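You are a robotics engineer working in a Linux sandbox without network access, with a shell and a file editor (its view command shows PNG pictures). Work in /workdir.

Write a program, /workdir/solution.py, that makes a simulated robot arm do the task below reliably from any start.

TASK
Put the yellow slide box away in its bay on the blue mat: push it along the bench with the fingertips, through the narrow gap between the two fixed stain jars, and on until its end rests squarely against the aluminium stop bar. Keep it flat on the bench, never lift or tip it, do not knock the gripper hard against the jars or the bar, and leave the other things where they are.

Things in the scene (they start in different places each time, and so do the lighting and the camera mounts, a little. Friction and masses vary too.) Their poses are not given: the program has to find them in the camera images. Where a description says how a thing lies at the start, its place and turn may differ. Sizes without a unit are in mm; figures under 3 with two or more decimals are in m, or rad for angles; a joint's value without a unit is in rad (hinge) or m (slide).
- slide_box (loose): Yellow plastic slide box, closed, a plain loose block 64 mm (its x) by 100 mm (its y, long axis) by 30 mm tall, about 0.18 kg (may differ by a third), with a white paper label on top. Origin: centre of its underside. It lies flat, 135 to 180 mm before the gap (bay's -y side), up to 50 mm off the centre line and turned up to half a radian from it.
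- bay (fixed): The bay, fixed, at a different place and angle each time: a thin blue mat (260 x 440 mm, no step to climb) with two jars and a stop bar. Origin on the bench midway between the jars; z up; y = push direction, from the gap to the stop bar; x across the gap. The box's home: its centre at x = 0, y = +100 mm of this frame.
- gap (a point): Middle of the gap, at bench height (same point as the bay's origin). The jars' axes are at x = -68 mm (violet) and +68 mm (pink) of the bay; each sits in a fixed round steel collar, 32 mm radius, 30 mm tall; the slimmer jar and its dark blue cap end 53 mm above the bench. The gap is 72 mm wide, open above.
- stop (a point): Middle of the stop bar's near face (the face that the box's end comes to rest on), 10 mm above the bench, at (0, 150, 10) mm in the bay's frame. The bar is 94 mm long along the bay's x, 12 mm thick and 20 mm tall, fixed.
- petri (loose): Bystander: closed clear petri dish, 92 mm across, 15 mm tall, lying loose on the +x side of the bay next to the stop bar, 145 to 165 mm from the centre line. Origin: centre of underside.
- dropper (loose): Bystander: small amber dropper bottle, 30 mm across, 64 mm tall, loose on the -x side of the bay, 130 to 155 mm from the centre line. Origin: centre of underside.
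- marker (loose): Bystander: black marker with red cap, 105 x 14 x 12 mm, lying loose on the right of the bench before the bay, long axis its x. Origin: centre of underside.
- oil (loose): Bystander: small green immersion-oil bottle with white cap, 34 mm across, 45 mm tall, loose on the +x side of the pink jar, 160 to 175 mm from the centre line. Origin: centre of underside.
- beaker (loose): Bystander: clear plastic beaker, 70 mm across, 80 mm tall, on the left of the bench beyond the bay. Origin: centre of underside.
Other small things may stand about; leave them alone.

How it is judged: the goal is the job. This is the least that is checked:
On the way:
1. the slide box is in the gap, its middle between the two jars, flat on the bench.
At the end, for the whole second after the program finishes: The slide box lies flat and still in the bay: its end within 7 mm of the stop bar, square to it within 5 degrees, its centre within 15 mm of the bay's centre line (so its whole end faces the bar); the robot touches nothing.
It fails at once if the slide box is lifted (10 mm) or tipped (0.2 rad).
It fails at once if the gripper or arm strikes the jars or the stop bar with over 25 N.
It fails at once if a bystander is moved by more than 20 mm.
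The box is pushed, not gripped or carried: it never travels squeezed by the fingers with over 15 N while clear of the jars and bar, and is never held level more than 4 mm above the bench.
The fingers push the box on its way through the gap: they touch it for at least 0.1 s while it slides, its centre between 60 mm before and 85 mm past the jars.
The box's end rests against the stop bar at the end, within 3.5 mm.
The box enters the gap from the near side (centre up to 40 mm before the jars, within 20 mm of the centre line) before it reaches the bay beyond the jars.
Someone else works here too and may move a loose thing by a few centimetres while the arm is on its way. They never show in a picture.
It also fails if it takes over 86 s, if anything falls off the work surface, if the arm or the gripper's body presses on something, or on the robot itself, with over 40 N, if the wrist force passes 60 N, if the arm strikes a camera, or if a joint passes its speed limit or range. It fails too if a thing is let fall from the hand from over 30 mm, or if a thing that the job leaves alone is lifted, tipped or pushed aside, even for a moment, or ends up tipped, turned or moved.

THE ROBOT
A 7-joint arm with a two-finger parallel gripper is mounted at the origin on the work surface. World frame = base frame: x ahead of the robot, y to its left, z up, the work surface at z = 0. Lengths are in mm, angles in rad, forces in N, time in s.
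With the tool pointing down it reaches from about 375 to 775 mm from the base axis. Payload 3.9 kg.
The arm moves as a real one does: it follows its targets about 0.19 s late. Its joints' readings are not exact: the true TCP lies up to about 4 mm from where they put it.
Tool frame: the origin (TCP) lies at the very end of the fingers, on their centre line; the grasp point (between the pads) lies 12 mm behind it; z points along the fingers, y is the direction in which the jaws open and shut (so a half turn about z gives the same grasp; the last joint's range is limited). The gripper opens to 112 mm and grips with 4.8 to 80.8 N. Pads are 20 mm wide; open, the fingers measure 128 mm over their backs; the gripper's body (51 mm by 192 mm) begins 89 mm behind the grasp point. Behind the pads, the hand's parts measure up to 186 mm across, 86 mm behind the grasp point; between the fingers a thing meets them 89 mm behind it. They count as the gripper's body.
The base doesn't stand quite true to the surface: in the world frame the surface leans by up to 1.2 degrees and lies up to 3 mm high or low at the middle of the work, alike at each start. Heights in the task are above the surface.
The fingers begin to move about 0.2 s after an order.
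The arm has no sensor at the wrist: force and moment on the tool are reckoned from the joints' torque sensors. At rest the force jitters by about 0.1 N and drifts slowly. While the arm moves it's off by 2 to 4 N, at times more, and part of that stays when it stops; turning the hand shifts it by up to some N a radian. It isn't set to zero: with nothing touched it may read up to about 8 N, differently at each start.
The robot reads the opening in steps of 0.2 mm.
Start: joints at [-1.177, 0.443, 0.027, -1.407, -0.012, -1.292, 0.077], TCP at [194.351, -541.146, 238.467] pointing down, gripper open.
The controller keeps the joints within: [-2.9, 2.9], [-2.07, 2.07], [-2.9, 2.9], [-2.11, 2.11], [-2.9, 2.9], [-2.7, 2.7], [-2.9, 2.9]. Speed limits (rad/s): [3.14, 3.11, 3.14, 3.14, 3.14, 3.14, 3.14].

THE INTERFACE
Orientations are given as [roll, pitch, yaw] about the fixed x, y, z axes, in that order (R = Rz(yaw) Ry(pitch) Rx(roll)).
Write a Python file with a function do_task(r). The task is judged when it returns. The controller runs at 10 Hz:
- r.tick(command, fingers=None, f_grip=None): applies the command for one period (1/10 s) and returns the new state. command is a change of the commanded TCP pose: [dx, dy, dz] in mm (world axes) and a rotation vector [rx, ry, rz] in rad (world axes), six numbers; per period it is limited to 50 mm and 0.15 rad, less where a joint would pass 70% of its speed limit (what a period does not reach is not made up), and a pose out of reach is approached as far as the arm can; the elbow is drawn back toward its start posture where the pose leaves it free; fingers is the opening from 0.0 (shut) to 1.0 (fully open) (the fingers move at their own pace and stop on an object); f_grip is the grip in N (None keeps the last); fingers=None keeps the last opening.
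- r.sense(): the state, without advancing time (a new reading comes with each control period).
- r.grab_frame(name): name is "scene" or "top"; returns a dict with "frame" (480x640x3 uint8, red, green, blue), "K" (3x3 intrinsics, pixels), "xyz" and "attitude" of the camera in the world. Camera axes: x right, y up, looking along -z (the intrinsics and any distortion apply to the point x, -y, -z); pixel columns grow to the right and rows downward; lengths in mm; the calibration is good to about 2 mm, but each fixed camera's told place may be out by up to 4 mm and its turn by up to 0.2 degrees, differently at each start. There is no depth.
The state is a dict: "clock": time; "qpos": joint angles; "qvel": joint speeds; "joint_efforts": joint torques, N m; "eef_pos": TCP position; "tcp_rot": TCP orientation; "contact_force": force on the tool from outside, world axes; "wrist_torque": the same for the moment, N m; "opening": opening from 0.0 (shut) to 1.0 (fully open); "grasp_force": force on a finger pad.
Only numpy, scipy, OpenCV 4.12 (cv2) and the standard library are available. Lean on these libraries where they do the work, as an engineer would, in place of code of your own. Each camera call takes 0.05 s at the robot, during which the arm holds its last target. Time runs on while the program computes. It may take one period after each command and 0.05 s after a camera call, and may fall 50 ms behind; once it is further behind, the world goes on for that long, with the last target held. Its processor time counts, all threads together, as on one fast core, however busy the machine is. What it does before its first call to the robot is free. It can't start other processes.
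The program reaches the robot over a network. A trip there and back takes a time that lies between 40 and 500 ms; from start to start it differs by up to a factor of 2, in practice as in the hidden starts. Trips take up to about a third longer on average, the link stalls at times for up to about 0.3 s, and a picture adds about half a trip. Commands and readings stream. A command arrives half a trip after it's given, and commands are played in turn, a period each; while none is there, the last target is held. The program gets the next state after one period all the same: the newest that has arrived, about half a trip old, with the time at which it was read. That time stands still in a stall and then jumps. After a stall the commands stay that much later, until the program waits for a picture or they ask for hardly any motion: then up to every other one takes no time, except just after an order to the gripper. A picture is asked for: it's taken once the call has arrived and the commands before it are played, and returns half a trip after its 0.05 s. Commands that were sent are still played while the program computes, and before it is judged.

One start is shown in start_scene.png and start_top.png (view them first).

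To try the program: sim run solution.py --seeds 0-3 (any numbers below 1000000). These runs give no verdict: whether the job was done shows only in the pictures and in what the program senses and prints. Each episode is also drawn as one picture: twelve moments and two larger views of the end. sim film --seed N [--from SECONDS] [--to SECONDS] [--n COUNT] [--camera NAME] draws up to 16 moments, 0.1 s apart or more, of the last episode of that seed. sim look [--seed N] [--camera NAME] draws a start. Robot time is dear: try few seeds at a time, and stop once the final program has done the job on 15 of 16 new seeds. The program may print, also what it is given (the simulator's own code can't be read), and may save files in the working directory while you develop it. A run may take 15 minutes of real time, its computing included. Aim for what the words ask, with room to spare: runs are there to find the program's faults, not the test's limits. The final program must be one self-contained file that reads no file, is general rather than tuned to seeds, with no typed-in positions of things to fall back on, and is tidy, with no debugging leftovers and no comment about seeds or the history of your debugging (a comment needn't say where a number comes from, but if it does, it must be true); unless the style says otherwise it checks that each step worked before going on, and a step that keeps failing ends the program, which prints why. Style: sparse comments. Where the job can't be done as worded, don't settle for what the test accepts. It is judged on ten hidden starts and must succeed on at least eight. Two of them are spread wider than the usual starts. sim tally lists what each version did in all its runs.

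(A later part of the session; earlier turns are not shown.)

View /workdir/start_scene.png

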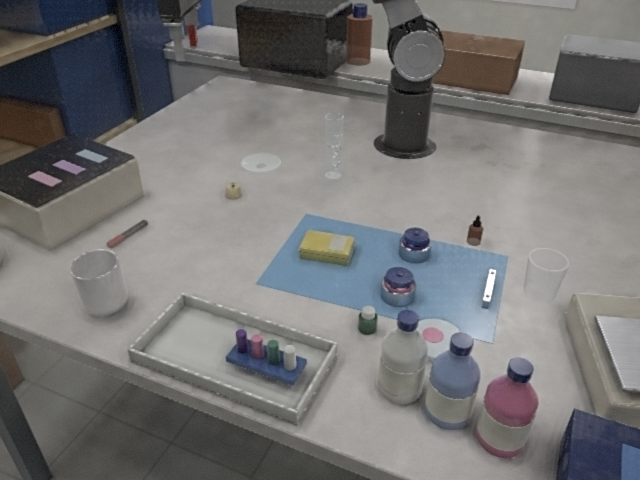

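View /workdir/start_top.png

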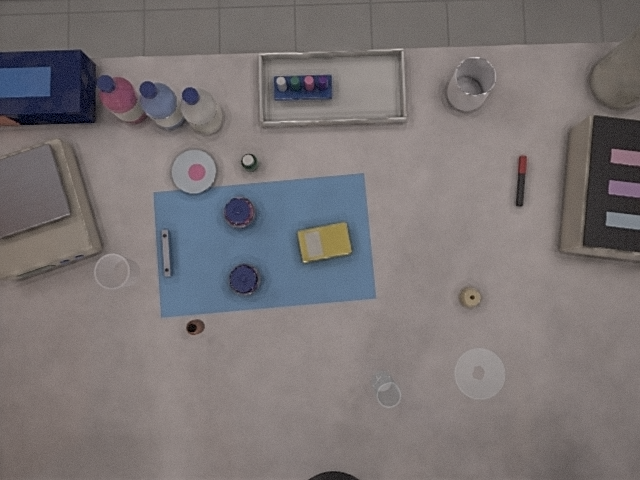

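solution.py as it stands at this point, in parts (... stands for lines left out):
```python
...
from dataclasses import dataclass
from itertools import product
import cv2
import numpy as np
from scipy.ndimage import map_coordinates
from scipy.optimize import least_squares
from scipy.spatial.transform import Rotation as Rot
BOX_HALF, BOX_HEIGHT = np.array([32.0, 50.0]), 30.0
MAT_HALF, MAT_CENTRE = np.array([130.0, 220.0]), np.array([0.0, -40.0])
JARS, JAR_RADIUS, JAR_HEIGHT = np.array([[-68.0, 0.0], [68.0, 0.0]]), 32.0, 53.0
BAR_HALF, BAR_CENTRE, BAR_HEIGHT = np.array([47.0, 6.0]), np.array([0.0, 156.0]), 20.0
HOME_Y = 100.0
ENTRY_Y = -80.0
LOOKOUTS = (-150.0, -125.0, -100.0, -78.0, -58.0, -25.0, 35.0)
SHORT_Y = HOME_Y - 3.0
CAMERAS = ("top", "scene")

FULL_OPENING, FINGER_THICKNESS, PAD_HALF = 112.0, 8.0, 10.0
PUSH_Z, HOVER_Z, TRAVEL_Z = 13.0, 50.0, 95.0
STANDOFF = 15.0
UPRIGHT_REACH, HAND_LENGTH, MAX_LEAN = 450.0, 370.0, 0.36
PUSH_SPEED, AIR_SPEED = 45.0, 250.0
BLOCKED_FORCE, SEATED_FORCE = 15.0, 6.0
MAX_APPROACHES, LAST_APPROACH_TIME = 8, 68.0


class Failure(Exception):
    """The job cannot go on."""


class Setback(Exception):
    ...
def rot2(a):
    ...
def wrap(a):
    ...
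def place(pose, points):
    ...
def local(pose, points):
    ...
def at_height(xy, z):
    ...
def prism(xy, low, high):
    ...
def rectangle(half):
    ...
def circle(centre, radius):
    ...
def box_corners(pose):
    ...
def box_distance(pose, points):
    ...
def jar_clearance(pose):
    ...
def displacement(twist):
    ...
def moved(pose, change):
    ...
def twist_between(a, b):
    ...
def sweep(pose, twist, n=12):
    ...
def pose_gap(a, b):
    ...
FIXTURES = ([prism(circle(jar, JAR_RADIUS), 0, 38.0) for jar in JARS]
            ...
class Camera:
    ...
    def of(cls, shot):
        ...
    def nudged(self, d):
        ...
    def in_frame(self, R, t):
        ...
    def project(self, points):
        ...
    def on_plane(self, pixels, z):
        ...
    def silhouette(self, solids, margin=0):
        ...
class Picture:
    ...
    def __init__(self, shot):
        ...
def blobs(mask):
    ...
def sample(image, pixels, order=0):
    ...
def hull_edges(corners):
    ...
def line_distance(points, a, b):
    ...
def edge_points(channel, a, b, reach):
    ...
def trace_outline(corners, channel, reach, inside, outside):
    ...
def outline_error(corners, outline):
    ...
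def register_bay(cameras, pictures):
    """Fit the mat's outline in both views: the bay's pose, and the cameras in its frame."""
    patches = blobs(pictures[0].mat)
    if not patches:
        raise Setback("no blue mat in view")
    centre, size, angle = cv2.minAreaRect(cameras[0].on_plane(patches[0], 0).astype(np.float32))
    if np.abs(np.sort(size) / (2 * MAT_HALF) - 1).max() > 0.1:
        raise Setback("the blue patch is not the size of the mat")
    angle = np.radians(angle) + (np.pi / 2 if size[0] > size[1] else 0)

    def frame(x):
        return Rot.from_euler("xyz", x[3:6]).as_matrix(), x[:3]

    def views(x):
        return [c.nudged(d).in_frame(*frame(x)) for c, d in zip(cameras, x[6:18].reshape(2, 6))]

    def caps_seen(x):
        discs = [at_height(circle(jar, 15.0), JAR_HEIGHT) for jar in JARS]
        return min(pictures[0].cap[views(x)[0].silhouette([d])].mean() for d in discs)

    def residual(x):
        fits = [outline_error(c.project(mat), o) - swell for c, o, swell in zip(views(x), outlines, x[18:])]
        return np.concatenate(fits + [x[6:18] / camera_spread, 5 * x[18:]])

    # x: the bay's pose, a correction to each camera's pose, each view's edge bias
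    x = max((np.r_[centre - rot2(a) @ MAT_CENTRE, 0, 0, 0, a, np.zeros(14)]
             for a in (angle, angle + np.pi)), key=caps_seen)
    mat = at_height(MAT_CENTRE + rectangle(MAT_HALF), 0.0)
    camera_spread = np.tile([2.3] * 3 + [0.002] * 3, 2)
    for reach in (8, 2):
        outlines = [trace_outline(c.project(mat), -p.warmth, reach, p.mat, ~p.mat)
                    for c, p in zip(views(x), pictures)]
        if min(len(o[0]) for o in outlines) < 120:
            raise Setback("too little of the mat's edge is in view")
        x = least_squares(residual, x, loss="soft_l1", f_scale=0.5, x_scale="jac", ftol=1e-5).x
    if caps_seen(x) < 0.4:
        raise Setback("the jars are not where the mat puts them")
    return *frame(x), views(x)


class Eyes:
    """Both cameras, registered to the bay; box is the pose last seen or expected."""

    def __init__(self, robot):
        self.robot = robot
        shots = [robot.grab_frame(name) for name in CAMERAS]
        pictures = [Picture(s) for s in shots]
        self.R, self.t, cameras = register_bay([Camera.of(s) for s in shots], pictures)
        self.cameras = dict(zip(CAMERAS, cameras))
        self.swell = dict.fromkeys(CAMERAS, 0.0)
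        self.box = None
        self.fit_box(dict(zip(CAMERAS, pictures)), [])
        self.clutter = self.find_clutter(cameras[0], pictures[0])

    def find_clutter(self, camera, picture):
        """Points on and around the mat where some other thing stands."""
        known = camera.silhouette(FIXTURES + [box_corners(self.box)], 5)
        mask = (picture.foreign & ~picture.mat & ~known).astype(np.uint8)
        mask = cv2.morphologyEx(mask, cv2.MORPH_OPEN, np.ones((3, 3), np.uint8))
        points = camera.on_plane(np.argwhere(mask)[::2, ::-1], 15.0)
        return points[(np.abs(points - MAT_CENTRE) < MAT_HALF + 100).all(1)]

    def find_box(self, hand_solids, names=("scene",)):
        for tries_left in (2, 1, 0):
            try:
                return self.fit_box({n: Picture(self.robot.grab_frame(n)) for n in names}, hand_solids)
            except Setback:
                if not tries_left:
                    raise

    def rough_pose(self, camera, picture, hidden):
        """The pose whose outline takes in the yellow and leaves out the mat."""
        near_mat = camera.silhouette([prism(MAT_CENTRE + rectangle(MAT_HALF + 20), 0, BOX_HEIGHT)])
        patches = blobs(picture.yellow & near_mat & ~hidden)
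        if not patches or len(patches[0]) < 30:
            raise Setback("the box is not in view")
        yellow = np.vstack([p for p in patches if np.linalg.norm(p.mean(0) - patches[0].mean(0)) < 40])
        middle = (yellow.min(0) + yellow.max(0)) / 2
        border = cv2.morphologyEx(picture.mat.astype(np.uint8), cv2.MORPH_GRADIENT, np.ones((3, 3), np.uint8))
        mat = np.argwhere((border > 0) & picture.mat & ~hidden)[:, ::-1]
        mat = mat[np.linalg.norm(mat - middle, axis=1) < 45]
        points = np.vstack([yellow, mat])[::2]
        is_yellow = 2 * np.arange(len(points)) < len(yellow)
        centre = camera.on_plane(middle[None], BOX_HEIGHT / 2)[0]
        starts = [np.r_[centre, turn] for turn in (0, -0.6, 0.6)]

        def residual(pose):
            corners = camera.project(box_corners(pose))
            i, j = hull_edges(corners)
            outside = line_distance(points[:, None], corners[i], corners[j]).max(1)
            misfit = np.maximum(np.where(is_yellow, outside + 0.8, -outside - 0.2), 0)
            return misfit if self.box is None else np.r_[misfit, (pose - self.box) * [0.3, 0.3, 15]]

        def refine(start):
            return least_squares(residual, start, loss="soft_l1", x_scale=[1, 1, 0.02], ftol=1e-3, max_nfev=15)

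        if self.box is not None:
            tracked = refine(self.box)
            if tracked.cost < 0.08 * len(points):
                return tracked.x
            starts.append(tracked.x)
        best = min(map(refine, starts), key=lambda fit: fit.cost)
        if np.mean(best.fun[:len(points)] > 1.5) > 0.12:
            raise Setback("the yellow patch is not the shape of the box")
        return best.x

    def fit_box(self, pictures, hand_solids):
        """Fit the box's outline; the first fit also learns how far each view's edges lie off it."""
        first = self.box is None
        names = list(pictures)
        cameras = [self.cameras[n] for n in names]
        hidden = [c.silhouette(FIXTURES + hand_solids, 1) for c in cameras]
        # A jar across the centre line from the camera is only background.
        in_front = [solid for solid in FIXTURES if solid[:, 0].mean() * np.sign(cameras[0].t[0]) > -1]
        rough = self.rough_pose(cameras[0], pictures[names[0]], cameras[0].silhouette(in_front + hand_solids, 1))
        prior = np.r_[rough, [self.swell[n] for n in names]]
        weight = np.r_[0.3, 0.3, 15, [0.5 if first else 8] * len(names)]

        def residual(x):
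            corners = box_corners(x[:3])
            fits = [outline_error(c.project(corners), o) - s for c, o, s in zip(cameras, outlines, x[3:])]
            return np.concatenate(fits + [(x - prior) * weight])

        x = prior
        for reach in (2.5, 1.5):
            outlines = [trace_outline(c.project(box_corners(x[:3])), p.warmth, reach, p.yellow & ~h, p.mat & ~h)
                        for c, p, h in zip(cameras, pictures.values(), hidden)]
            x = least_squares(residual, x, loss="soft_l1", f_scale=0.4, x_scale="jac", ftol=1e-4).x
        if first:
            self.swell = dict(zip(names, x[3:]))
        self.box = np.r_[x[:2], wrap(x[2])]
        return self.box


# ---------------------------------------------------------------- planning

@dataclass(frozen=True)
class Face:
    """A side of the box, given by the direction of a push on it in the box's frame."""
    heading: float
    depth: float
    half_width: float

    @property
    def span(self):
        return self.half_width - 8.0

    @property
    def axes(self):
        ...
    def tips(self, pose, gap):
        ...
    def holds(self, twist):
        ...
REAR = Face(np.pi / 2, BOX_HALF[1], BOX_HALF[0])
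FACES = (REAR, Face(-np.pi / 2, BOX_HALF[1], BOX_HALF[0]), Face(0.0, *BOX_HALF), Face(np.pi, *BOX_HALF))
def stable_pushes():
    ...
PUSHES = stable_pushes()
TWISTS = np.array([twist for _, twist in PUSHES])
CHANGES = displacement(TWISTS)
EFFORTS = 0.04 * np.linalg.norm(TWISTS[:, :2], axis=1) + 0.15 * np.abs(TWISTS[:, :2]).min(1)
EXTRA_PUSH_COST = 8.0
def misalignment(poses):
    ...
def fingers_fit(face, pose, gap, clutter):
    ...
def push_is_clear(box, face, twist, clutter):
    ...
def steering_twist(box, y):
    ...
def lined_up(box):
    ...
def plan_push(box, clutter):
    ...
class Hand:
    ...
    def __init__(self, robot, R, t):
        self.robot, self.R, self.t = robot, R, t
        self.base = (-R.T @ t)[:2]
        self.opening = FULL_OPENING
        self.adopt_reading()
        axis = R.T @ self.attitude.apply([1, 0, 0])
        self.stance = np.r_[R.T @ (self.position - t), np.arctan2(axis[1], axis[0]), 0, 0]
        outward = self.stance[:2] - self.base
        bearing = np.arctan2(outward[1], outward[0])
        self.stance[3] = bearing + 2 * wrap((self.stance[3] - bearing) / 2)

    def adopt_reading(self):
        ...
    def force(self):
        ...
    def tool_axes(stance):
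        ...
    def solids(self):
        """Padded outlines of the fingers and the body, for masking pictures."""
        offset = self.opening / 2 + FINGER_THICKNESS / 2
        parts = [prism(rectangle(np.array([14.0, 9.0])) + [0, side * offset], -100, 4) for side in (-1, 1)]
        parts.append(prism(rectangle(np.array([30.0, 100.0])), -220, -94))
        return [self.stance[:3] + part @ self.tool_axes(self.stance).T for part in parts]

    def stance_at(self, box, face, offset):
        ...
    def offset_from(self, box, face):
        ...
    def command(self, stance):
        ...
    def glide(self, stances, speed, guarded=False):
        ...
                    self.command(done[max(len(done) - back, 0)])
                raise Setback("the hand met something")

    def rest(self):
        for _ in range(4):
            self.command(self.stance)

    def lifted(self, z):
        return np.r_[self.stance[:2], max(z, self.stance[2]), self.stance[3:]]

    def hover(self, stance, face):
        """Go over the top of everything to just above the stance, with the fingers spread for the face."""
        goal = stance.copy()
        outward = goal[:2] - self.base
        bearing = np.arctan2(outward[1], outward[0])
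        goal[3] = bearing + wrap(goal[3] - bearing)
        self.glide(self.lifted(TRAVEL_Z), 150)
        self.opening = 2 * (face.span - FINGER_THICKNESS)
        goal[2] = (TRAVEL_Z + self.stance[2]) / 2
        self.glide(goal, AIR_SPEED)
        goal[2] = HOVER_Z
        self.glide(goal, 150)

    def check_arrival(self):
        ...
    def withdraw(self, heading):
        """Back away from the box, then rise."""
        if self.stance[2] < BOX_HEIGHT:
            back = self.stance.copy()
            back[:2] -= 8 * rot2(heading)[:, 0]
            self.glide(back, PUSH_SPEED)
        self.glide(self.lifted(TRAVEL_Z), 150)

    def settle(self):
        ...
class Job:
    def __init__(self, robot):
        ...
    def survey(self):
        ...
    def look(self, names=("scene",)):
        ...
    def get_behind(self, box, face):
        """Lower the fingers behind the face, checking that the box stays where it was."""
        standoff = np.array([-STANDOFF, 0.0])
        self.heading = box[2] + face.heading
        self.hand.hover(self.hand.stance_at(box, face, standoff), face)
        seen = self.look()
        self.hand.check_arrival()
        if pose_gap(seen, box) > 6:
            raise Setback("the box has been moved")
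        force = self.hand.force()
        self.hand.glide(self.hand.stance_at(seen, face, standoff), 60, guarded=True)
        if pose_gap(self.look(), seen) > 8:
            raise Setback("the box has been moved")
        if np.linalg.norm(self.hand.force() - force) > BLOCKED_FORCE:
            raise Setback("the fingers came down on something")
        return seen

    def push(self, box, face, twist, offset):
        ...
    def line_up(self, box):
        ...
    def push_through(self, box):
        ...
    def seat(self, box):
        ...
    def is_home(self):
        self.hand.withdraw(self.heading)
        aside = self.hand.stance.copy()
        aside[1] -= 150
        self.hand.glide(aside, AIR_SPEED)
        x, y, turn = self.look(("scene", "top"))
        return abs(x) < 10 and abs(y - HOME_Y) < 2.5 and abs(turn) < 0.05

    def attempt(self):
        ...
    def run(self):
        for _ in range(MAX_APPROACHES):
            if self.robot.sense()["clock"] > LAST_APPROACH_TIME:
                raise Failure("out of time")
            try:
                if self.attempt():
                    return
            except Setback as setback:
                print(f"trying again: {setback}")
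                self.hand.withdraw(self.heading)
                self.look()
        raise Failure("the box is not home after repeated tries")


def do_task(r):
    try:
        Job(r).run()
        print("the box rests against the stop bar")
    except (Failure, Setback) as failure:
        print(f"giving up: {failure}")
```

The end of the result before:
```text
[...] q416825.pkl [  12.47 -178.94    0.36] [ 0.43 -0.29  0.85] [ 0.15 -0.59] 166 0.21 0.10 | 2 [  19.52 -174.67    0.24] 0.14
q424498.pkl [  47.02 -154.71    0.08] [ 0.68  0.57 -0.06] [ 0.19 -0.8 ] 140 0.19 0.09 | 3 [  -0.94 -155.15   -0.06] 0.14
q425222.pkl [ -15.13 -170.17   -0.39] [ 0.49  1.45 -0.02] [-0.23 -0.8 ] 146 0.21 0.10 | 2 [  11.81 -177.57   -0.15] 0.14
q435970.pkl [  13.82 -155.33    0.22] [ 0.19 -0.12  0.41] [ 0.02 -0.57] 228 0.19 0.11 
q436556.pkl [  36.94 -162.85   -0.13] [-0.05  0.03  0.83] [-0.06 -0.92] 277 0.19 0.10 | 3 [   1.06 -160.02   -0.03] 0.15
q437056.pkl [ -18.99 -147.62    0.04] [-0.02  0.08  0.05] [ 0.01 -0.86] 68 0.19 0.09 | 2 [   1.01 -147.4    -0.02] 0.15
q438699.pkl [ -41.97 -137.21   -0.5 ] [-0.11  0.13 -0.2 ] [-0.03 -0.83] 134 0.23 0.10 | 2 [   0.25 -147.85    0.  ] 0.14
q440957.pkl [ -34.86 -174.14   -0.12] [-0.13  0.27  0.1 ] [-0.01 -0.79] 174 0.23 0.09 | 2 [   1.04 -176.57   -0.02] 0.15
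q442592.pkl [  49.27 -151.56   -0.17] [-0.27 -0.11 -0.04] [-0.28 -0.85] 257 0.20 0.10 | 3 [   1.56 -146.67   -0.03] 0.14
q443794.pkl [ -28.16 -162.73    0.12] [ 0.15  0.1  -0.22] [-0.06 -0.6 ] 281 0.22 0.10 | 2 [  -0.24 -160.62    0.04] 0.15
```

```bash
cd /workdir; cat > stress_tail.py <<'E'

_run=Job.run
def run(self):
    b=self.eyes.box; x=self.eyes.t[0]
    if abs(x-437.5)<3: face,tw=FACES[3],np.array([-32.,6,-.2])      # far toward the base
    elif abs(x-560.9)<3: face,tw=REAR,np.array([-8.,36,0.0])   # close to a jar
    elif abs(x-526.8)<3: face,tw=FACES[2],np.array([30.,-5,.55])
    else: face=None
    if face:
        self.push(self.get_behind(b,face),face,tw,np.zeros(2)); self.hand.withdraw(self.heading); self.look()
    print('=== START'); self.eyes.box=self.eyes.box+[22,-27,.15]
    _run(self)
Job.run=run
E
cat solution.py dbg_tail.py stress_tail.py > dbg.py; sim run dbg.py --seeds 6,8,11 > o;  grep -v  -e seat o | cut -c1-170; python3 -c "print()"
```

```text
seed 6: ran (53.05 s, 0.21 s of it while the program computed)
  peaks (forces smoothed over 0.04 s; joint_speed as a share of its limit): {'wrist_N': 8.79, 'joint_speed': 0.25}
  printed:
      0.4 box [  49.3 -151.6   -9.8] bay [526.7  12.6  -0.7] -5
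      face 2
      5.9 box [  49.1 -151.6   -9.9] hand [  -6.9 -141.9   50.    -9.8   -3.4    0.6] off [-14.8  -0.1] F [-3.6  1.3  1. ] err [-1.6 -0.1  0.1] q4 -1.90
      7.6 box [  49.1 -151.5   -9.6] hand [  -7.  -141.7   13.4   -9.9   -3.4    0.6] off [-15.    0.2] F [-4.3  1.3  1.6] err [-1.2 -0.1  0.2] q4 -1.90
          ->  [  79.1 -153.5   21.6]
     11.7 box [  77.  -153.3   21.2] hand [  32.6 -171.9   95.    21.6   -3.2   -1.3] off [-6.1 -1.3] F [-4.9 -0.3  0.6] err [ 0.1 -0.4  0.8] q4 -1.71
    === START
      face 3
     14.0 box [  76.9 -153.4   21.4] hand [ 148.5 -152.1   50.    29.7    3.     1.7] off [-25.1  24.9] F [-5.3 -1.6  0.6] err [ 0.2 -1.1  1.2] q4 -1.26
    trying again: the box has been moved
     15.4 box [  76.7 -153.5   21.2] hand [ 148.5 -152.1   95.    29.7    3.     1.7] off [-25.4  24.7] F [-5.   0.3  1.5] err [-0.  -0.4  0.6] q4 -1.22
      face 3
     17.3 box [  77.3 -154.8   21.2] hand [ 129.9 -132.8   50.    21.2    3.2    1.2] off [-15.   -1.5] F [-5.8 -0.4  0.2] err [0.1 0.2 0.8] q4 -1.32
     18.9 box [  77.3 -156.4   23.1] hand [ 130.5 -134.2   13.4   21.2    3.2    1.2] off [-15.5   0.5] F [-6.1  0.6  1.6] err [0.4 0.9 0.8] q4 -1.34
          ->  [   2.8 -166.4   -3.7]
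     24.4 box [   1.9 -164.7   -4.5] hand [  52.7 -169.5   95.    -3.7    3.4   -0.2] off [-9.   0.9] F [-3.5  0.3  0.1] err [ 0.1 -0.4  0.4] q4 -1.51
      face 0
     28.1 box [   1.9 -164.5   -4.3] hand [  -3.9 -239.4   50.   -94.5   -0.3   -3.4] off [-15.2   0.2] F [-0.8  1.3  0.5] err [-0.7 -0.1 -1.2] q4 -1.66
     29.8 box [   1.8 -164.9   -4.4] hand [  -3.7 -239.3   13.4  -94.3   -0.3   -3.4] off [-14.6  -0.2] F [0.7 1.1 1. ] err [-0.4 -0.2 -0.4] q4 -1.70
          ->  [   2.  -152.5   -3.7]
     31.5 box [   2.6 -155.    -4.1] hand [  -1.9 -212.3   13.4  -93.7   -0.2   -3.4] off [2.5 0.3] F [-1.6  1.6  0.9] err [0.8 1.6 0.6] q4 -1.73
          ->  [   2.1 -124.9   -2.2]
     33.3 box [   2.5 -126.1   -2.7] hand [  -0.8 -182.3   13.4  -92.2   -0.1   -3.4] off [3.7 0.7] F [0.  2.  0.4] err [0.3 0.3 0.6] q4 -1.76
          ->  [   1.3 -100.    -1. ]
     34.9 box [   0.9 -100.    -1.2] hand [  -0.8 -156.3   13.4  -91.    -0.1   -3.4] off [3.7 0.5] F [0.6 1.8 0.2] err [ 0.1 -0.2  0.7] q4 -1.78
          ->  [ -0. -78.   0.]
     36.4 box [  0.1 -79.2  -0.5] hand [  -0.8 -134.3   13.4  -90.     0.    -3.4] off [4.9 0.4] F [-0.5  2.2  0.1] err [ 0.  -0.5  0.6] q4 -1.80
          ->  [  0. -58.   0.]
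     38.0 box [ -0.3 -56.2   0.6] hand [  -0.9 -113.1   13.4  -90.     0.    -3.4] off [3.1 1.2] F [-0.7 -0.   0.6] err [0.3 0.1 0.6] q4 -1.81
          ->  [  0. -25.  -0.]
     39.8 box [  0.  -25.9  -0. ] hand [ -0.6 -81.9  13.4 -90.   -0.   -3.4] off [4.  0.6] F [-2.1  0.6  0.9] err [ 0.  -0.5  0.6] q4 -1.81
          ->  [ 0. 35.  0.]
     42.6 box [-0.1 34.5 -1.4] hand [ -0.6 -21.   13.4 -90.   -0.   -3.4] off [ 4.5 -0.8] F [-0.9  1.7 -0.3] err [-0.3 -0.4  0.8] q4 -1.82
          ->  [ 0. 97.  0.]
     51.7 box [  1.5 100.7  -0.4] hand [  -0.6 -112.5   95.   -90.    -0.    -3.4] off [-153.2    0.5] F [-0.7  2.8  0.4] err [-0.3 -1.1  0.8] q4 -1.75
    the box rests against the stop bar
    data/r52670.pkl
seed 8: ran (46.48 s, 0.12 s of it while the program computed)
  peaks (forces smoothed over 0.04 s; joint_speed as a share of its limit): {'wrist_N': 10.76, 'joint_speed': 0.23}
  printed:
      0.5 box [  36.9 -162.8   -7.5] bay [427.3  35.8  -3.5] 11
    === START
      face 3
      6.4 box [  36.9 -163.1   -5.9] hand [ 115.9 -188.7   50.     1.1    3.4    0.1] off [-39.2  17.4] F [ 6.7 -1.9  1.8] err [-1.8 -0.1 -0.1] q4 -1.58
    trying again: the box has been moved
      7.7 box [  36.7 -163.    -6.2] hand [ 115.9 -188.7   95.     1.1    3.4    0.1] off [-39.6  17. ] F [ 5.8 -0.9  2.9] err [ 0.1 -0.4  0.9] q4 -1.53
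      face 3
      9.5 box [  37.3 -163.7   -7.5] hand [  93.3 -169.2   50.    -6.2    3.4   -0.4] off [-14.3  -1.9] F [ 5.4 -0.3  1.4] err [-0.  -0.4  0.9] q4 -1.64
     11.4 box [  37.3 -163.8   -7.4] hand [  93.8 -171.1   13.4   -7.5    3.4   -0.4] off [-15.  -0.] F [ 6.4 -0.8  1.6] err [-0.2 -0.3  0.6] q4 -1.65
          ->  [   1.4 -160.9   -1.6]
     15.4 box [  -0.4 -160.5   -1.7] hand [  51.4 -162.3   95.    -1.6    3.4   -0.1] off [-9.8  0.2] F [ 5.8 -0.8  2.1] err [-0.1 -0.4  0.3] q4 -1.72
      face 0
     19.3 box [   0.2 -160.4   -1.7] hand [  -2.6 -235.5   50.   -91.7   -0.1   -3.4] off [-15.1   0.6] F [-1.7  1.4  1.5] err [-0.8 -0.1 -1.4] q4 -1.76
     21.2 box [   0.3 -161.3   -1.9] hand [  -2.  -235.4   13.4  -91.7   -0.1   -3.4] off [-14.1  -0.2] F [-1.7  0.4  1.8] err [-0.4 -0.2 -0.4] q4 -1.80
          ->  [   0.3 -148.4   -1.5]
     23.0 box [   1.  -152.3   -1.6] hand [  -1.2 -208.4   13.4  -91.5   -0.1   -3.4] off [3.9 0.7] F [-1.3 -0.4  2.6] err [0.5 0.8 0.7] q4 -1.85
          ->  [   0.9 -125.    -0.9]
     24.8 box [   0.8 -125.2   -1. ] hand [  -0.8 -181.1   13.4  -90.9   -0.1   -3.4] off [4.1 0.7] F [-0.6 -0.4  1.8] err [ 0.2 -0.   0.7] q4 -1.89
          ->  [   0.5 -100.    -0.4]
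     26.6 box [   0.2 -100.6   -0.8] hand [  -0.7 -155.9   13.4  -90.4   -0.    -3.4] off [4.7 0.1] F [-1.  -0.5  2.5] err [ 0.  -0.5  0.7] q4 -1.93
          ->  [ -0. -78.   0.]
     28.2 box [  0.4 -77.4  -1.3] hand [  -0.5 -133.3   13.4  -90.     0.    -3.4] off [ 4.1 -0.3] F [-0.1 -0.4  2.5] err [ 0.2 -0.1  0.6] q4 -1.96
          ->  [  0. -58.   0.]
     29.7 box [  0.1 -56.2  -1.4] hand [  -1.  -113.9   13.4  -90.     0.    -3.4] off [ 2.3 -0.3] F [-0.9 -0.7  0.9] err [ 0.1 -0.4  0.6] q4 -1.98
          ->  [  0. -25.   0.]
     31.6 box [ -1.2 -25.6   0.5] hand [ -1.1 -82.7  13.4 -90.   -0.   -3.4] off [2.9 0.5] F [-0.6 -0.7  0.8] err [ 0.1 -0.4  0.6] q4 -2.01
          ->  [ 0. 35.  0.]
     34.5 box [ 1.5 35.5 -1. ] hand [  0.1 -22.1  13.9 -90.    2.3  -3.6] off [2.3 0.5] F [-0.5 -1.3  1.8] err [ 0.2 -0.4  1.2] q4 -2.01
          ->  [ 0. 97.  0.]
     45.1 box [  0.7 100.3  -0.6] hand [  -1.5 -113.6   95.   -90.     3.9   -3.5] off [-154.    -0.3] F [-0.6  0.   2.5] err [ 0.2 -0.5  0.8] q4 -1.86
    the box rests against the stop bar
    data/r42727.pkl
seed 11: ran (50.49 s, 0.13 s of it while the program computed)
  peaks (forces smoothed over 0.04 s; joint_speed as a share of its limit): {'wrist_N': 9.43, 'joint_speed': 0.23}
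  printed:
      0.3 box [ -35.2 -138.4  -21.6] bay [437.3 -93.8  -0.8] -19
      face 3
      4.8 box [ -35.2 -137.5  -21.9] hand [  17.8 -159.4   50.   -21.6    3.2   -1.3] off [-15.4   0.5] F [ 0.8  1.3 -0.9] err [-1.1  0.2  0.3] q4 -1.90
      6.5 box [ -34.7 -137.2  -21.6] hand [  17.7 -158.8   13.4  -21.9    3.2   -1.3] off [-14.6   0.8] F [-1.2  0.7  0.1] err [-0.6 -0.   0.5] q4 -1.91
          ->  [ -60.8 -117.4  -33.3]
     10.3 box [ -61.3 -117.2  -33.6] hand [ -19.  -144.9   95.   -33.3    3.1   -2. ] off [-8.5 -0.3] F [-3.2  0.6  0.7] err [-0.1 -0.3  0.4] q4 -1.94
    === START
      face 2
     12.6 box [ -61.6 -117.7  -33.5] hand [ -94.4 -118.6   50.   -25.    13.2   -5.4] off [ 19.  -18.8] F [ 0.5 -0.  -1.1] err [ 0.3 -0.3  0.9] q4 -2.03
    trying again: the box has been moved
     13.8 box [ -61.7 -117.8  -33.5] hand [ -94.4 -118.6   95.   -25.    13.2   -5.4] off [ 19.  -18.7] F [-0.6  0.4 -2.9] err [-0.1 -0.2  0.4] q4 -1.99
      face 2
     15.8 box [ -61.5 -117.6  -33.4] hand [-113.1  -83.7   50.   -33.5   16.7   -9. ] off [-15.   -0.1] F [-0.   0.3 -1.1] err [ 0.1 -0.5  0.9] q4 -2.03
     17.5 box [ -61.6 -117.6  -33.5] hand [-113.   -83.6   15.7  -33.4   16.7   -8.9] off [-15.   0.] F [-0.7 -1.3 -2.7] err [ 0.1 -0.4  0.8] q4 -2.04
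          ->  [   2.7 -136.8   -0. ]
     22.7 box [  -1.9 -133.5   -0.7] hand [ -49.  -136.8   95.    -0.     5.7   -0.3] off [-3.1 -3.9] F [ 0.9  2.  -1.1] err [-0.1 -0.2  0.4] q4 -2.00
      face 0
     26.5 box [  -1.7 -133.4   -0.6] hand [  -2.8 -208.5   50.   -90.7   -0.    -3.4] off [-15.1   0.3] F [-4.3 -0.8 -1. ] err [ 0.1  0.3 -0.3] q4 -1.88
     28.2 box [  -1.9 -133.8   -0.5] hand [  -2.5 -208.4   13.4  -90.6   -0.    -3.4] off [-14.7   0. ] F [-3.  -0.4 -0.6] err [0.3 0.3 0.2] q4 -1.91
          ->  [  -1.3 -121.4   -0.5]
     29.9 box [  -0.8 -126.4   -1.1] hand [  -1.8 -181.4   13.4  -90.5   -0.    -3.4] off [ 5. -0.] F [-3.7 -1.2 -0. ] err [ 0.3 -0.1  0.6] q4 -1.93
          ->  [  -0.3 -100.    -0.2]
     31.6 box [  -0.2 -100.5   -0.9] hand [  -1.  -155.    13.4  -90.2   -0.    -3.4] off [ 5.4 -0.1] F [-3.8 -0.4 -0.6] err [ 0.  -0.4  0.7] q4 -1.96
          ->  [ -0. -78.  -0.]
     33.1 box [  0.1 -77.8  -0.5] hand [  -0.6 -132.6   13.4  -90.    -0.    -3.4] off [5.3 0.2] F [-3.2  0.   0.1] err [ 0.3 -0.   0.5] q4 -1.97
          ->  [  0. -58.  -0.]
     34.5 box [ -0.2 -57.4  -0.6] hand [  -0.7 -112.7   13.4  -90.    -0.    -3.4] off [ 4.7 -0. ] F [-3.1 -1.   0.4] err [-0.  -0.5  0.6] q4 -1.98
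          ->  [ -0. -25.  -0.]
     36.4 box [ -0.6 -25.4  -0.6] hand [ -0.5 -80.3  13.5 -90.    0.6  -3.5] off [ 5.1 -0.6] F [-2.9 -0.7 -1.8] err [ 0.1 -0.4  0.8] q4 -1.98
          ->  [ 0. 35.  0.]
     39.2 box [ 0.8 34.5 -0.3] hand [  0.  -19.9  13.6 -90.    1.   -3.4] off [5.5 0.4] F [-3.6  0.3 -0.3] err [-0.1 -0.3  0.6] q4 -1.98
          ->  [ 0. 97.  0.]
     49.1 box [  0.3 100.3  -0.4] hand [  -0.8 -110.5   95.   -90.     0.1   -3.4] off [-150.7   -0.3] F [-3.   1.1 -0.3] err [ 0.2 -0.2  0.8] q4 -1.91
    the box rests against the stop bar
    data/r43731.pkl
seed 6 drawn, picture: /workdir/pics/film_38_6.png
seed 8 drawn, picture: /workdir/pics/film_38_8.png
seed 11 drawn, picture: /workdir/pics/film_38_11.png
3 run
```

```bash
cd /workdir; python3 - <<'E'
s=open('solution.py').read()
s=s.replace("abs(x) < 10 and abs(y - HOME_Y) < 2.5 and abs(turn) < 0.05","abs(x) < 10 and -2.5 < y - HOME_Y < 5 and abs(turn) < 0.05")
s=s.replace('''        Job(r).run()
        print("the box rests against the stop bar")
''','''        x, y, turn = Job(r).run()
        print(f"the box rests against the stop bar: x {x:.1f} mm, y {y:.1f} mm, turn {np.degrees(turn):.1f} deg")
''')
s=s.replace('''                if self.attempt():
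                    return
''','''                if self.attempt():
                    return self.eyes.box
''')
s=s.replace("MAX_APPROACHES, LAST_APPROACH_TIME = 8, 68.0","MAX_APPROACHES, LAST_APPROACH_TIME = 8, 66.0")
s=s.replace('''        self.glide(self.lifted(TRAVEL_Z), 150)
        self.opening''','''        self.opening''')
s=s.replace('''"""Go over the top of everything to just above the stance, with the fingers spread for the face."""''','''"""From travel height, go to just above the stance, with the fingers spread for the face."""''')
s=s.replace('''    def lifted(self, z):
        return np.r_[self.stance[:2], max(z, self.stance[2]), self.stance[3:]]

''','')
s=s.replace("        self.glide(self.lifted(TRAVEL_Z), 150)\n","        self.glide(np.r_[self.stance[:2], TRAVEL_Z, self.stance[3:]], LIFT_SPEED)\n")
s=s.replace("self.glide(goal, 150)","self.glide(goal, LIFT_SPEED)").replace("standoff), 60, guarded","standoff), LANDING_SPEED, guarded")
s=s.replace("PUSH_SPEED, AIR_SPEED = 45.0, 250.0","PUSH_SPEED, LANDING_SPEED, LIFT_SPEED, AIR_SPEED = 45.0, 60.0, 150.0, 250.0")
s=s.replace('''    @property
    def span(self):
''','''    @property
    def span(self):
        """Half the width over the fingers' backs."""
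''')
open('solution.py','w').write(s)
E
sed -n '1,45p;330,700p' solution.py; python3 -m pyflakes solution.py 2>&1 | head; awk 'length>115' solution.py
```

```bash
cd /workdir; sim run solution.py --seeds 100-107 | grep -v -e drawn -e printed
```

```text
"""Push the slide box between the stain jars and up to the stop bar.

The two fingers, held apart, serve as a flat pusher. Pushes on the box's sides line it up
with the gap; a push on its rear end, steered by the scene camera, takes it home.
Poses are (x, y, turn) in the bay's frame.
"""
from dataclasses import dataclass
from itertools import product

import cv2
import numpy as np
from scipy.ndimage import map_coordinates
from scipy.optimize import least_squares
from scipy.spatial.transform import Rotation as Rot

BOX_HALF, BOX_HEIGHT = np.array([32.0, 50.0]), 30.0
MAT_HALF, MAT_CENTRE = np.array([130.0, 220.0]), np.array([0.0, -40.0])
JARS, JAR_RADIUS, JAR_HEIGHT = np.array([[-68.0, 0.0], [68.0, 0.0]]), 32.0, 53.0
BAR_HALF, BAR_CENTRE, BAR_HEIGHT = np.array([47.0, 6.0]), np.array([0.0, 156.0]), 20.0
HOME_Y = 100.0
ENTRY_Y = -80.0
LOOKOUTS = (-150.0, -125.0, -100.0, -78.0, -58.0, -25.0, 35.0)
SHORT_Y = HOME_Y - 3.0
CAMERAS = ("top", "scene")

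FULL_OPENING, FINGER_THICKNESS, PAD_HALF = 112.0, 8.0, 10.0
PUSH_Z, HOVER_Z, TRAVEL_Z = 13.0, 50.0, 95.0
STANDOFF = 15.0
UPRIGHT_REACH, HAND_LENGTH, MAX_LEAN = 450.0, 370.0, 0.36
PUSH_SPEED, LANDING_SPEED, LIFT_SPEED, AIR_SPEED = 45.0, 60.0, 150.0, 250.0
BLOCKED_FORCE, SEATED_FORCE = 15.0, 6.0
MAX_APPROACHES, LAST_APPROACH_TIME = 8, 66.0


class Failure(Exception):
    """The job cannot go on."""


class Setback(Exception):
    """A step went wrong; lift the hand and plan again."""


# ---------------------------------------------------------------- geometry

def rot2(a):
        cameras = [self.cameras[n] for n in names]
        hidden = [c.silhouette(FIXTURES + hand_solids, 1) for c in cameras]
        # A jar across the centre line from the camera is only background.
        in_front = [solid for solid in FIXTURES if solid[:, 0].mean() * np.sign(cameras[0].t[0]) > -1]
        rough = self.rough_pose(cameras[0], pictures[names[0]], cameras[0].silhouette(in_front + hand_solids, 1))
        prior = np.r_[rough, [self.swell[n] for n in names]]
        weight = np.r_[0.3, 0.3, 15, [0.5 if first else 8] * len(names)]

        def residual(x):
            corners = box_corners(x[:3])
            fits = [outline_error(c.project(corners), o) - s for c, o, s in zip(cameras, outlines, x[3:])]
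            return np.concatenate(fits + [(x - prior) * weight])

        x = prior
        for reach in (2.5, 1.5):
            outlines = [trace_outline(c.project(box_corners(x[:3])), p.warmth, reach, p.yellow & ~h, p.mat & ~h)
                        for c, p, h in zip(cameras, pictures.values(), hidden)]
            x = least_squares(residual, x, loss="soft_l1", f_scale=0.4, x_scale="jac", ftol=1e-4).x
        if first:
            self.swell = dict(zip(names, x[3:]))
        self.box = np.r_[x[:2], wrap(x[2])]
        return self.box


# ---------------------------------------------------------------- planning

@dataclass(frozen=True)
class Face:
    """A side of the box, given by the direction of a push on it in the box's frame."""
    heading: float
    depth: float
    half_width: float

    @property
    def span(self):
        """Half the width over the fingers' backs."""
        return self.half_width - 8.0

    @property
    def axes(self):
        return rot2(self.heading)

    def tips(self, pose, gap):
        behind = -self.depth - PAD_HALF - gap
        return place(pose, np.array([[behind, 4 - self.span], [behind, self.span - 4]]) @ self.axes.T)

    def holds(self, twist):
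        """Whether friction with the bench keeps the box flat against both fingers on this twist."""
        v = twist[:2] @ self.axes
        feet = rectangle(np.array([self.depth, self.half_width]))
        slide = v + twist[2] * feet[:, ::-1] * [-1, 1]
        slide /= np.linalg.norm(slide, axis=1, keepdims=True) + 1e-9
        ahead, across = slide.mean(0)
        moment = np.mean(feet[:, 0] * slide[:, 1] - feet[:, 1] * slide[:, 0])
        return abs(across) < 0.3 * ahead and abs(moment + self.depth * across) < (self.span - 10) * ahead


REAR = Face(np.pi / 2, BOX_HALF[1], BOX_HALF[0])
FACES = (REAR, Face(-np.pi / 2, BOX_HALF[1], BOX_HALF[0]), Face(0.0, *BOX_HALF), Face(np.pi, *BOX_HALF))


def stable_pushes():
    pushes = []
    for face in FACES:
        curvatures = np.linspace(-1, 1, 15) * (0.02 if face.half_width > face.depth else 0.007)
        for slip, curvature in product((-0.25, 0.0, 0.25), curvatures):
            unit = np.r_[face.axes @ [1.0, slip], curvature]
            if face.holds(unit):
                pushes += [(face, unit * length) for length in np.arange(8.0, 100.0, 4.0)]
    return pushes


PUSHES = stable_pushes()
TWISTS = np.array([twist for _, twist in PUSHES])
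CHANGES = displacement(TWISTS)
EFFORTS = 0.04 * np.linalg.norm(TWISTS[:, :2], axis=1) + 0.15 * np.abs(TWISTS[:, :2]).min(1)
EXTRA_PUSH_COST = 8.0


def misalignment(poses):
    x, y, turn = poses.T
    return np.abs(x) + 80 * np.abs(turn) + 0.4 * np.maximum(y + 135, 0) + 0.3 * np.maximum(-175 - y, 0)


def fingers_fit(face, pose, gap, clutter):
    tips = face.tips(pose, gap)[:, None]
    return (np.linalg.norm(tips - JARS, axis=2).min() > JAR_RADIUS + 18
            and np.linalg.norm(tips - clutter, axis=2).min(initial=np.inf) > 18)


def push_is_clear(box, face, twist, clutter):
    room = min(5.0, jar_clearance(box) - 0.1)
    return fingers_fit(face, box, STANDOFF, clutter) and all(
        jar_clearance(pose) > room and fingers_fit(face, pose, 0.0, clutter)
        and box_distance(pose, clutter).min(initial=np.inf) > 4 for pose in sweep(box, twist, 6))


def steering_twist(box, y):
    """A push from the rear up to y that has the box on the centre line before it enters the gap."""
    twist = twist_between(box, np.array([0.0, max(y, ENTRY_Y, box[1] + 20), 0.0]))
    twist *= (y - box[1]) / twist[1]
    return np.clip(twist, *np.outer([-twist[1], twist[1]], [0.3, 1, 0.006]))


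def lined_up(box):
    """Whether a push from the rear alone can take the box through the gap."""
    if box[1] > -BOX_HALF[1]:
        return abs(box[0]) < 15 and abs(box[2]) < 0.25
    if box[1] > ENTRY_Y - 15:
        return abs(box[0]) < 6 and abs(box[2]) < 0.1
    twist = twist_between(box, np.array([0.0, ENTRY_Y, 0.0]))
    return abs(box[2]) < 0.25 and REAR.holds(twist)


def plan_push(box, clutter):
    """The first push of the best one or two that line the box up with the gap."""
    ends = moved(box, CHANGES)
    then = np.array([(misalignment(moved(end, CHANGES[::3])) + EFFORTS[::3]).min() for end in ends])
    too_near = 0.5 * np.maximum(ends[:, 1] + 115, 0)
    cost = EFFORTS + np.minimum(misalignment(ends), then + too_near + EXTRA_PUSH_COST)
    for i in np.argsort(cost):
        if push_is_clear(box, *PUSHES[i], clutter):
            return PUSHES[i]
    raise Failure("no room for the fingers beside the box")


# ---------------------------------------------------------------- the arm

class Hand:
    """Moves the tool through stances (x, y, z, yaw, lean x, lean y) in the bay's frame."""

    def __init__(self, robot, R, t):
        self.robot, self.R, self.t = robot, R, t
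        self.base = (-R.T @ t)[:2]
        self.opening = FULL_OPENING
        self.adopt_reading()
        axis = R.T @ self.attitude.apply([1, 0, 0])
        self.stance = np.r_[R.T @ (self.position - t), np.arctan2(axis[1], axis[0]), 0, 0]
        outward = self.stance[:2] - self.base
        bearing = np.arctan2(outward[1], outward[0])
        self.stance[3] = bearing + 2 * wrap((self.stance[3] - bearing) / 2)

    def adopt_reading(self):
        state = self.robot.sense()
        self.position, self.attitude = np.array(state["eef_pos"]), Rot.from_euler("xyz", state["tcp_rot"])

    def force(self):
        return self.R.T @ self.robot.sense()["contact_force"]

    @staticmethod
    def tool_axes(stance):
        ahead, across = stance[4:] @ rot2(stance[3])
        return Rot.from_euler("ZXY", [stance[3], -across, ahead]).as_matrix() @ np.diag([1.0, -1.0, -1.0])

    def solids(self):
        """Padded outlines of the fingers and the body, for masking pictures."""
        offset = self.opening / 2 + FINGER_THICKNESS / 2
        parts = [prism(rectangle(np.array([14.0, 9.0])) + [0, side * offset], -100, 4) for side in (-1, 1)]
        parts.append(prism(rectangle(np.array([30.0, 100.0])), -220, -94))
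        return [self.stance[:3] + part @ self.tool_axes(self.stance).T for part in parts]

    def stance_at(self, box, face, offset):
        """The stance at the face, offset (ahead, across) from where the fingers touch its middle."""
        heading = box[2] + face.heading
        axes = rot2(heading)
        xy = box[:2] + axes @ (np.array([-face.depth - PAD_HALF, 0]) + offset)
        reach = np.linalg.norm(xy - self.base)
        outward = (xy - self.base) / reach @ axes
        # The tips lead a little. Near the base the wrist leans outward to spare the elbow's range.
        lean = np.array([-0.06, 0.0])
        needed = min((UPRIGHT_REACH - reach) / HAND_LENGTH, MAX_LEAN) - lean @ outward
        way = outward * ([1, 0.15] if face.half_width > face.depth else [0.3, 1])
        lean += way * max(needed, 0) / (way @ outward)
        z = PUSH_Z + 0.6 * (PAD_HALF * abs(lean[0]) + face.span * abs(lean[1]))
        xy -= axes[:, 0] * max(lean[0], 0) * (BOX_HEIGHT - z)
        return np.r_[xy, z, self.stance[3] + wrap(heading - self.stance[3]), axes @ lean]

    def offset_from(self, box, face):
        offset = np.zeros(2)
        for _ in range(2):
            offset += (self.stance - self.stance_at(box, face, offset))[:2] @ rot2(box[2] + face.heading)
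        return offset

    def command(self, stance):
        position = self.t + self.R @ stance[:3]
        attitude = Rot.from_matrix(self.R @ self.tool_axes(stance))
        change = np.r_[position - self.position, (attitude * self.attitude.inv()).as_rotvec()]
        self.robot.tick(change, self.opening / FULL_OPENING)
        self.stance, self.position, self.attitude = stance, position, attitude

    def glide(self, stances, speed, guarded=False):
        path = np.vstack([self.stance, stances])
        steps = np.diff(path, axis=0)
        times = np.maximum(np.linalg.norm(steps[:, :3], axis=1) / speed,
                           np.linalg.norm(steps[:, 3:] * [1, 3, 3], axis=1) / 1.1)
        times = np.r_[0, np.cumsum(times + 1e-6)]
        u = np.linspace(0, 1, int(np.ceil(15 * times[-1] + (times[-1] > 0.1))) + 1)[1:]
        start_force, done = self.force(), [path[0]]
        for at in u * u * (3 - 2 * u) * times[-1]:
            done.append(np.array([np.interp(at, times, column) for column in path.T]))
            self.command(done[-1])
            if guarded and np.linalg.norm(self.force() - start_force) > BLOCKED_FORCE:
                for back in (4, 7, 10):
                    self.command(done[max(len(done) - back, 0)])
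                raise Setback("the hand met something")

    def rest(self):
        for _ in range(4):
            self.command(self.stance)

    def hover(self, stance, face):
        """From travel height, go to just above the stance, with the fingers spread for the face."""
        goal = stance.copy()
        outward = goal[:2] - self.base
        bearing = np.arctan2(outward[1], outward[0])
        goal[3] = bearing + wrap(goal[3] - bearing)
        self.opening = 2 * (face.span - FINGER_THICKNESS)
        goal[2] = (TRAVEL_Z + self.stance[2]) / 2
        self.glide(goal, AIR_SPEED)
        goal[2] = HOVER_Z
        self.glide(goal, LIFT_SPEED)

    def check_arrival(self):
        for _ in range(12):
            state = self.robot.sense()
            turn = (Rot.from_euler("xyz", state["tcp_rot"]) * self.attitude.inv()).magnitude()
            if (np.linalg.norm(state["eef_pos"] - self.position) < 3 and turn < 0.015
                    and abs(state["opening"] * FULL_OPENING - self.opening) < 2):
                return
            self.command(self.stance)
        self.adopt_reading()
        self.stance = np.r_[self.R.T @ (self.position - self.t), self.stance[3:]]
        raise Setback("the hand did not reach its place")

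    def withdraw(self, heading):
        """Back away from the box, then rise."""
        if self.stance[2] < BOX_HEIGHT:
            back = self.stance.copy()
            back[:2] -= 8 * rot2(heading)[:, 0]
            self.glide(back, PUSH_SPEED)
        self.glide(np.r_[self.stance[:2], TRAVEL_Z, self.stance[3:]], LIFT_SPEED)

    def settle(self):
        self.rest()
        # A picture returns only once every command has been played.
        self.robot.grab_frame("scene")


# ---------------------------------------------------------------- the job

class Job:
    def __init__(self, robot):
        self.robot = robot
        self.eyes = self.survey()
        self.hand = Hand(robot, self.eyes.R, self.eyes.t)
        self.heading = REAR.heading
        self.rear_offset = np.zeros(2)

    def survey(self):
        for _ in range(3):
            try:
                return Eyes(self.robot)
            except Setback as setback:
                reason = setback
        raise Failure(reason)

    def look(self, names=("scene",)):
        self.hand.rest()
        return self.eyes.find_box(self.hand.solids(), names)

    def get_behind(self, box, face):
        """Lower the fingers behind the face, checking that the box stays where it was."""
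        standoff = np.array([-STANDOFF, 0.0])
        self.heading = box[2] + face.heading
        self.hand.hover(self.hand.stance_at(box, face, standoff), face)
        seen = self.look()
        self.hand.check_arrival()
        if pose_gap(seen, box) > 6:
            raise Setback("the box has been moved")
        force = self.hand.force()
        self.hand.glide(self.hand.stance_at(seen, face, standoff), LANDING_SPEED, guarded=True)
        if pose_gap(self.look(), seen) > 8:
            raise Setback("the box has been moved")
        if np.linalg.norm(self.hand.force() - force) > BLOCKED_FORCE:
            raise Setback("the fingers came down on something")
        return seen

    def push(self, box, face, twist, offset):
        """Push the box along the twist; returns where it should now be."""
        poses = sweep(box, twist)
        self.eyes.box, self.heading = poses[-1], poses[-1, 2] + face.heading
        self.hand.glide([self.hand.stance_at(pose, face, offset) for pose in poses], PUSH_SPEED, guarded=True)
        return poses[-1]

    def line_up(self, box):
        face, twist = plan_push(box, self.eyes.clutter)
        self.push(self.get_behind(box, face), face, twist, np.zeros(2))

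    def push_through(self, box):
        """Push from the rear in legs, steering after each look, until the box is just short of the bar."""
        self.rear_offset[1] = 0.0
        goal = min(box[1] + 12, SHORT_Y)
        for _ in range(20):
            if goal <= box[1]:
                return box
            twist = steering_twist(box, goal)
            if box[1] < -BOX_HALF[1] and min(map(jar_clearance, sweep(box, twist))) < 0.5:
                goal = min(goal, box[1] + 4)
                twist = steering_twist(box, goal)
            force = self.hand.force()
            expected = self.push(box, REAR, twist, self.rear_offset)
            if goal == SHORT_Y:
                return expected
            box = self.look().copy()
            if np.linalg.norm(self.hand.force() - force) > BLOCKED_FORCE:
                raise Setback("the box is caught")
            # Flat against both fingers, the box's turn is known better from the hand than from the picture.
            if abs(box[2] - expected[2]) < 0.035:
                box[2] = expected[2]
            offset = self.hand.offset_from(box, REAR)
            if np.abs(offset).max() > 12 or (box[1] > ENTRY_Y - 30 and not lined_up(box)):
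                raise Setback("the box has strayed from its path")
            self.rear_offset = offset
            goal = next((y for y in LOOKOUTS if y > box[1] + 12), SHORT_Y)
        raise Setback("the box does not advance")

    def seat(self, box):
        """Inch on until the bar pushes back."""
        free = None
        for y in np.arange(SHORT_Y, HOME_Y + 7, 1.0):
            self.push(np.array([box[0], y - 1, 0.0]), REAR, np.array([0.0, 1.0, 0.0]), self.rear_offset)
            self.hand.settle()
            push_back = -self.hand.force()[1]
            free = push_back if free is None else free
            if push_back - free > SEATED_FORCE:
                self.eyes.box = np.array([box[0], HOME_Y, 0.0])
                return
        raise Setback("the bar was not felt")

    def is_home(self):
        self.hand.withdraw(self.heading)
        aside = self.hand.stance.copy()
        aside[1] -= 150
        self.hand.glide(aside, AIR_SPEED)
        x, y, turn = self.look(("scene", "top"))
        return abs(x) < 10 and -2.5 < y - HOME_Y < 5 and abs(turn) < 0.05

    def attempt(self):
        """One approach to the box; returns whether it is home."""
        box = self.eyes.box
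        if lined_up(box) and (box[1] > ENTRY_Y or fingers_fit(REAR, box, STANDOFF, self.eyes.clutter)):
            self.seat(self.push_through(self.get_behind(box, REAR)))
            return self.is_home()
        self.line_up(box)
        self.hand.withdraw(self.heading)
        self.look()
        return False

    def run(self):
        for _ in range(MAX_APPROACHES):
            if self.robot.sense()["clock"] > LAST_APPROACH_TIME:
                raise Failure("out of time")
            try:
                if self.attempt():
                    return self.eyes.box
            except Setback as setback:
                print(f"trying again: {setback}")
                self.hand.withdraw(self.heading)
                self.look()
        raise Failure("the box is not home after repeated tries")
```

```text
seed 100: ran (41.5 s, 0.23 s of it while the program computed)
  peaks (forces smoothed over 0.04 s; joint_speed as a share of its limit): {'wrist_N': 8.28, 'joint_speed': 0.24}
    the box rests against the stop bar: x -0.3 mm, y 101.1 mm, turn -0.5 deg
seed 101: ran (29.87 s, 0.1 s of it while the program computed)
  peaks (forces smoothed over 0.04 s; joint_speed as a share of its limit): {'wrist_N': 7.54, 'joint_speed': 0.21}
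    the box rests against the stop bar: x 0.3 mm, y 100.0 mm, turn -0.5 deg
seed 102: ran (29.55 s, 0.18 s of it while the program computed)
  peaks (forces smoothed over 0.04 s; joint_speed as a share of its limit): {'wrist_N': 6.64, 'joint_speed': 0.21}
    the box rests against the stop bar: x -0.9 mm, y 99.6 mm, turn -0.5 deg
seed 103: ran (49.12 s, 0.33 s of it while the program computed)
  peaks (forces smoothed over 0.04 s; joint_speed as a share of its limit): {'wrist_N': 9.07, 'joint_speed': 0.25}
    trying again: the box has strayed from its path
    the box rests against the stop bar: x 0.2 mm, y 99.3 mm, turn -0.6 deg
seed 104: ran (45.36 s, 0.31 s of it while the program computed)
  peaks (forces smoothed over 0.04 s; joint_speed as a share of its limit): {'wrist_N': 8.39, 'joint_speed': 0.24}
    the box rests against the stop bar: x 0.5 mm, y 99.6 mm, turn -0.7 deg
seed 105: ran (31.79 s, 0.12 s of it while the program computed)
  peaks (forces smoothed over 0.04 s; joint_speed as a share of its limit): {'wrist_N': 8.17, 'joint_speed': 0.19}
    the box rests against the stop bar: x 0.6 mm, y 100.5 mm, turn -0.6 deg
seed 106: ran (42.18 s, 0.19 s of it while the program computed)
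  peaks (forces smoothed over 0.04 s; joint_speed as a share of its limit): {'wrist_N': 8.72, 'joint_speed': 0.24}
    the box rests against the stop bar: x 0.0 mm, y 100.4 mm, turn -0.7 deg
seed 107: ran (40.78 s, 0.23 s of it while the program computed)
  peaks (forces smoothed over 0.04 s; joint_speed as a share of its limit): {'wrist_N': 9.14, 'joint_speed': 0.29}
    the box rests against the stop bar: x -0.4 mm, y 100.2 mm, turn -0.6 deg
8 run
```

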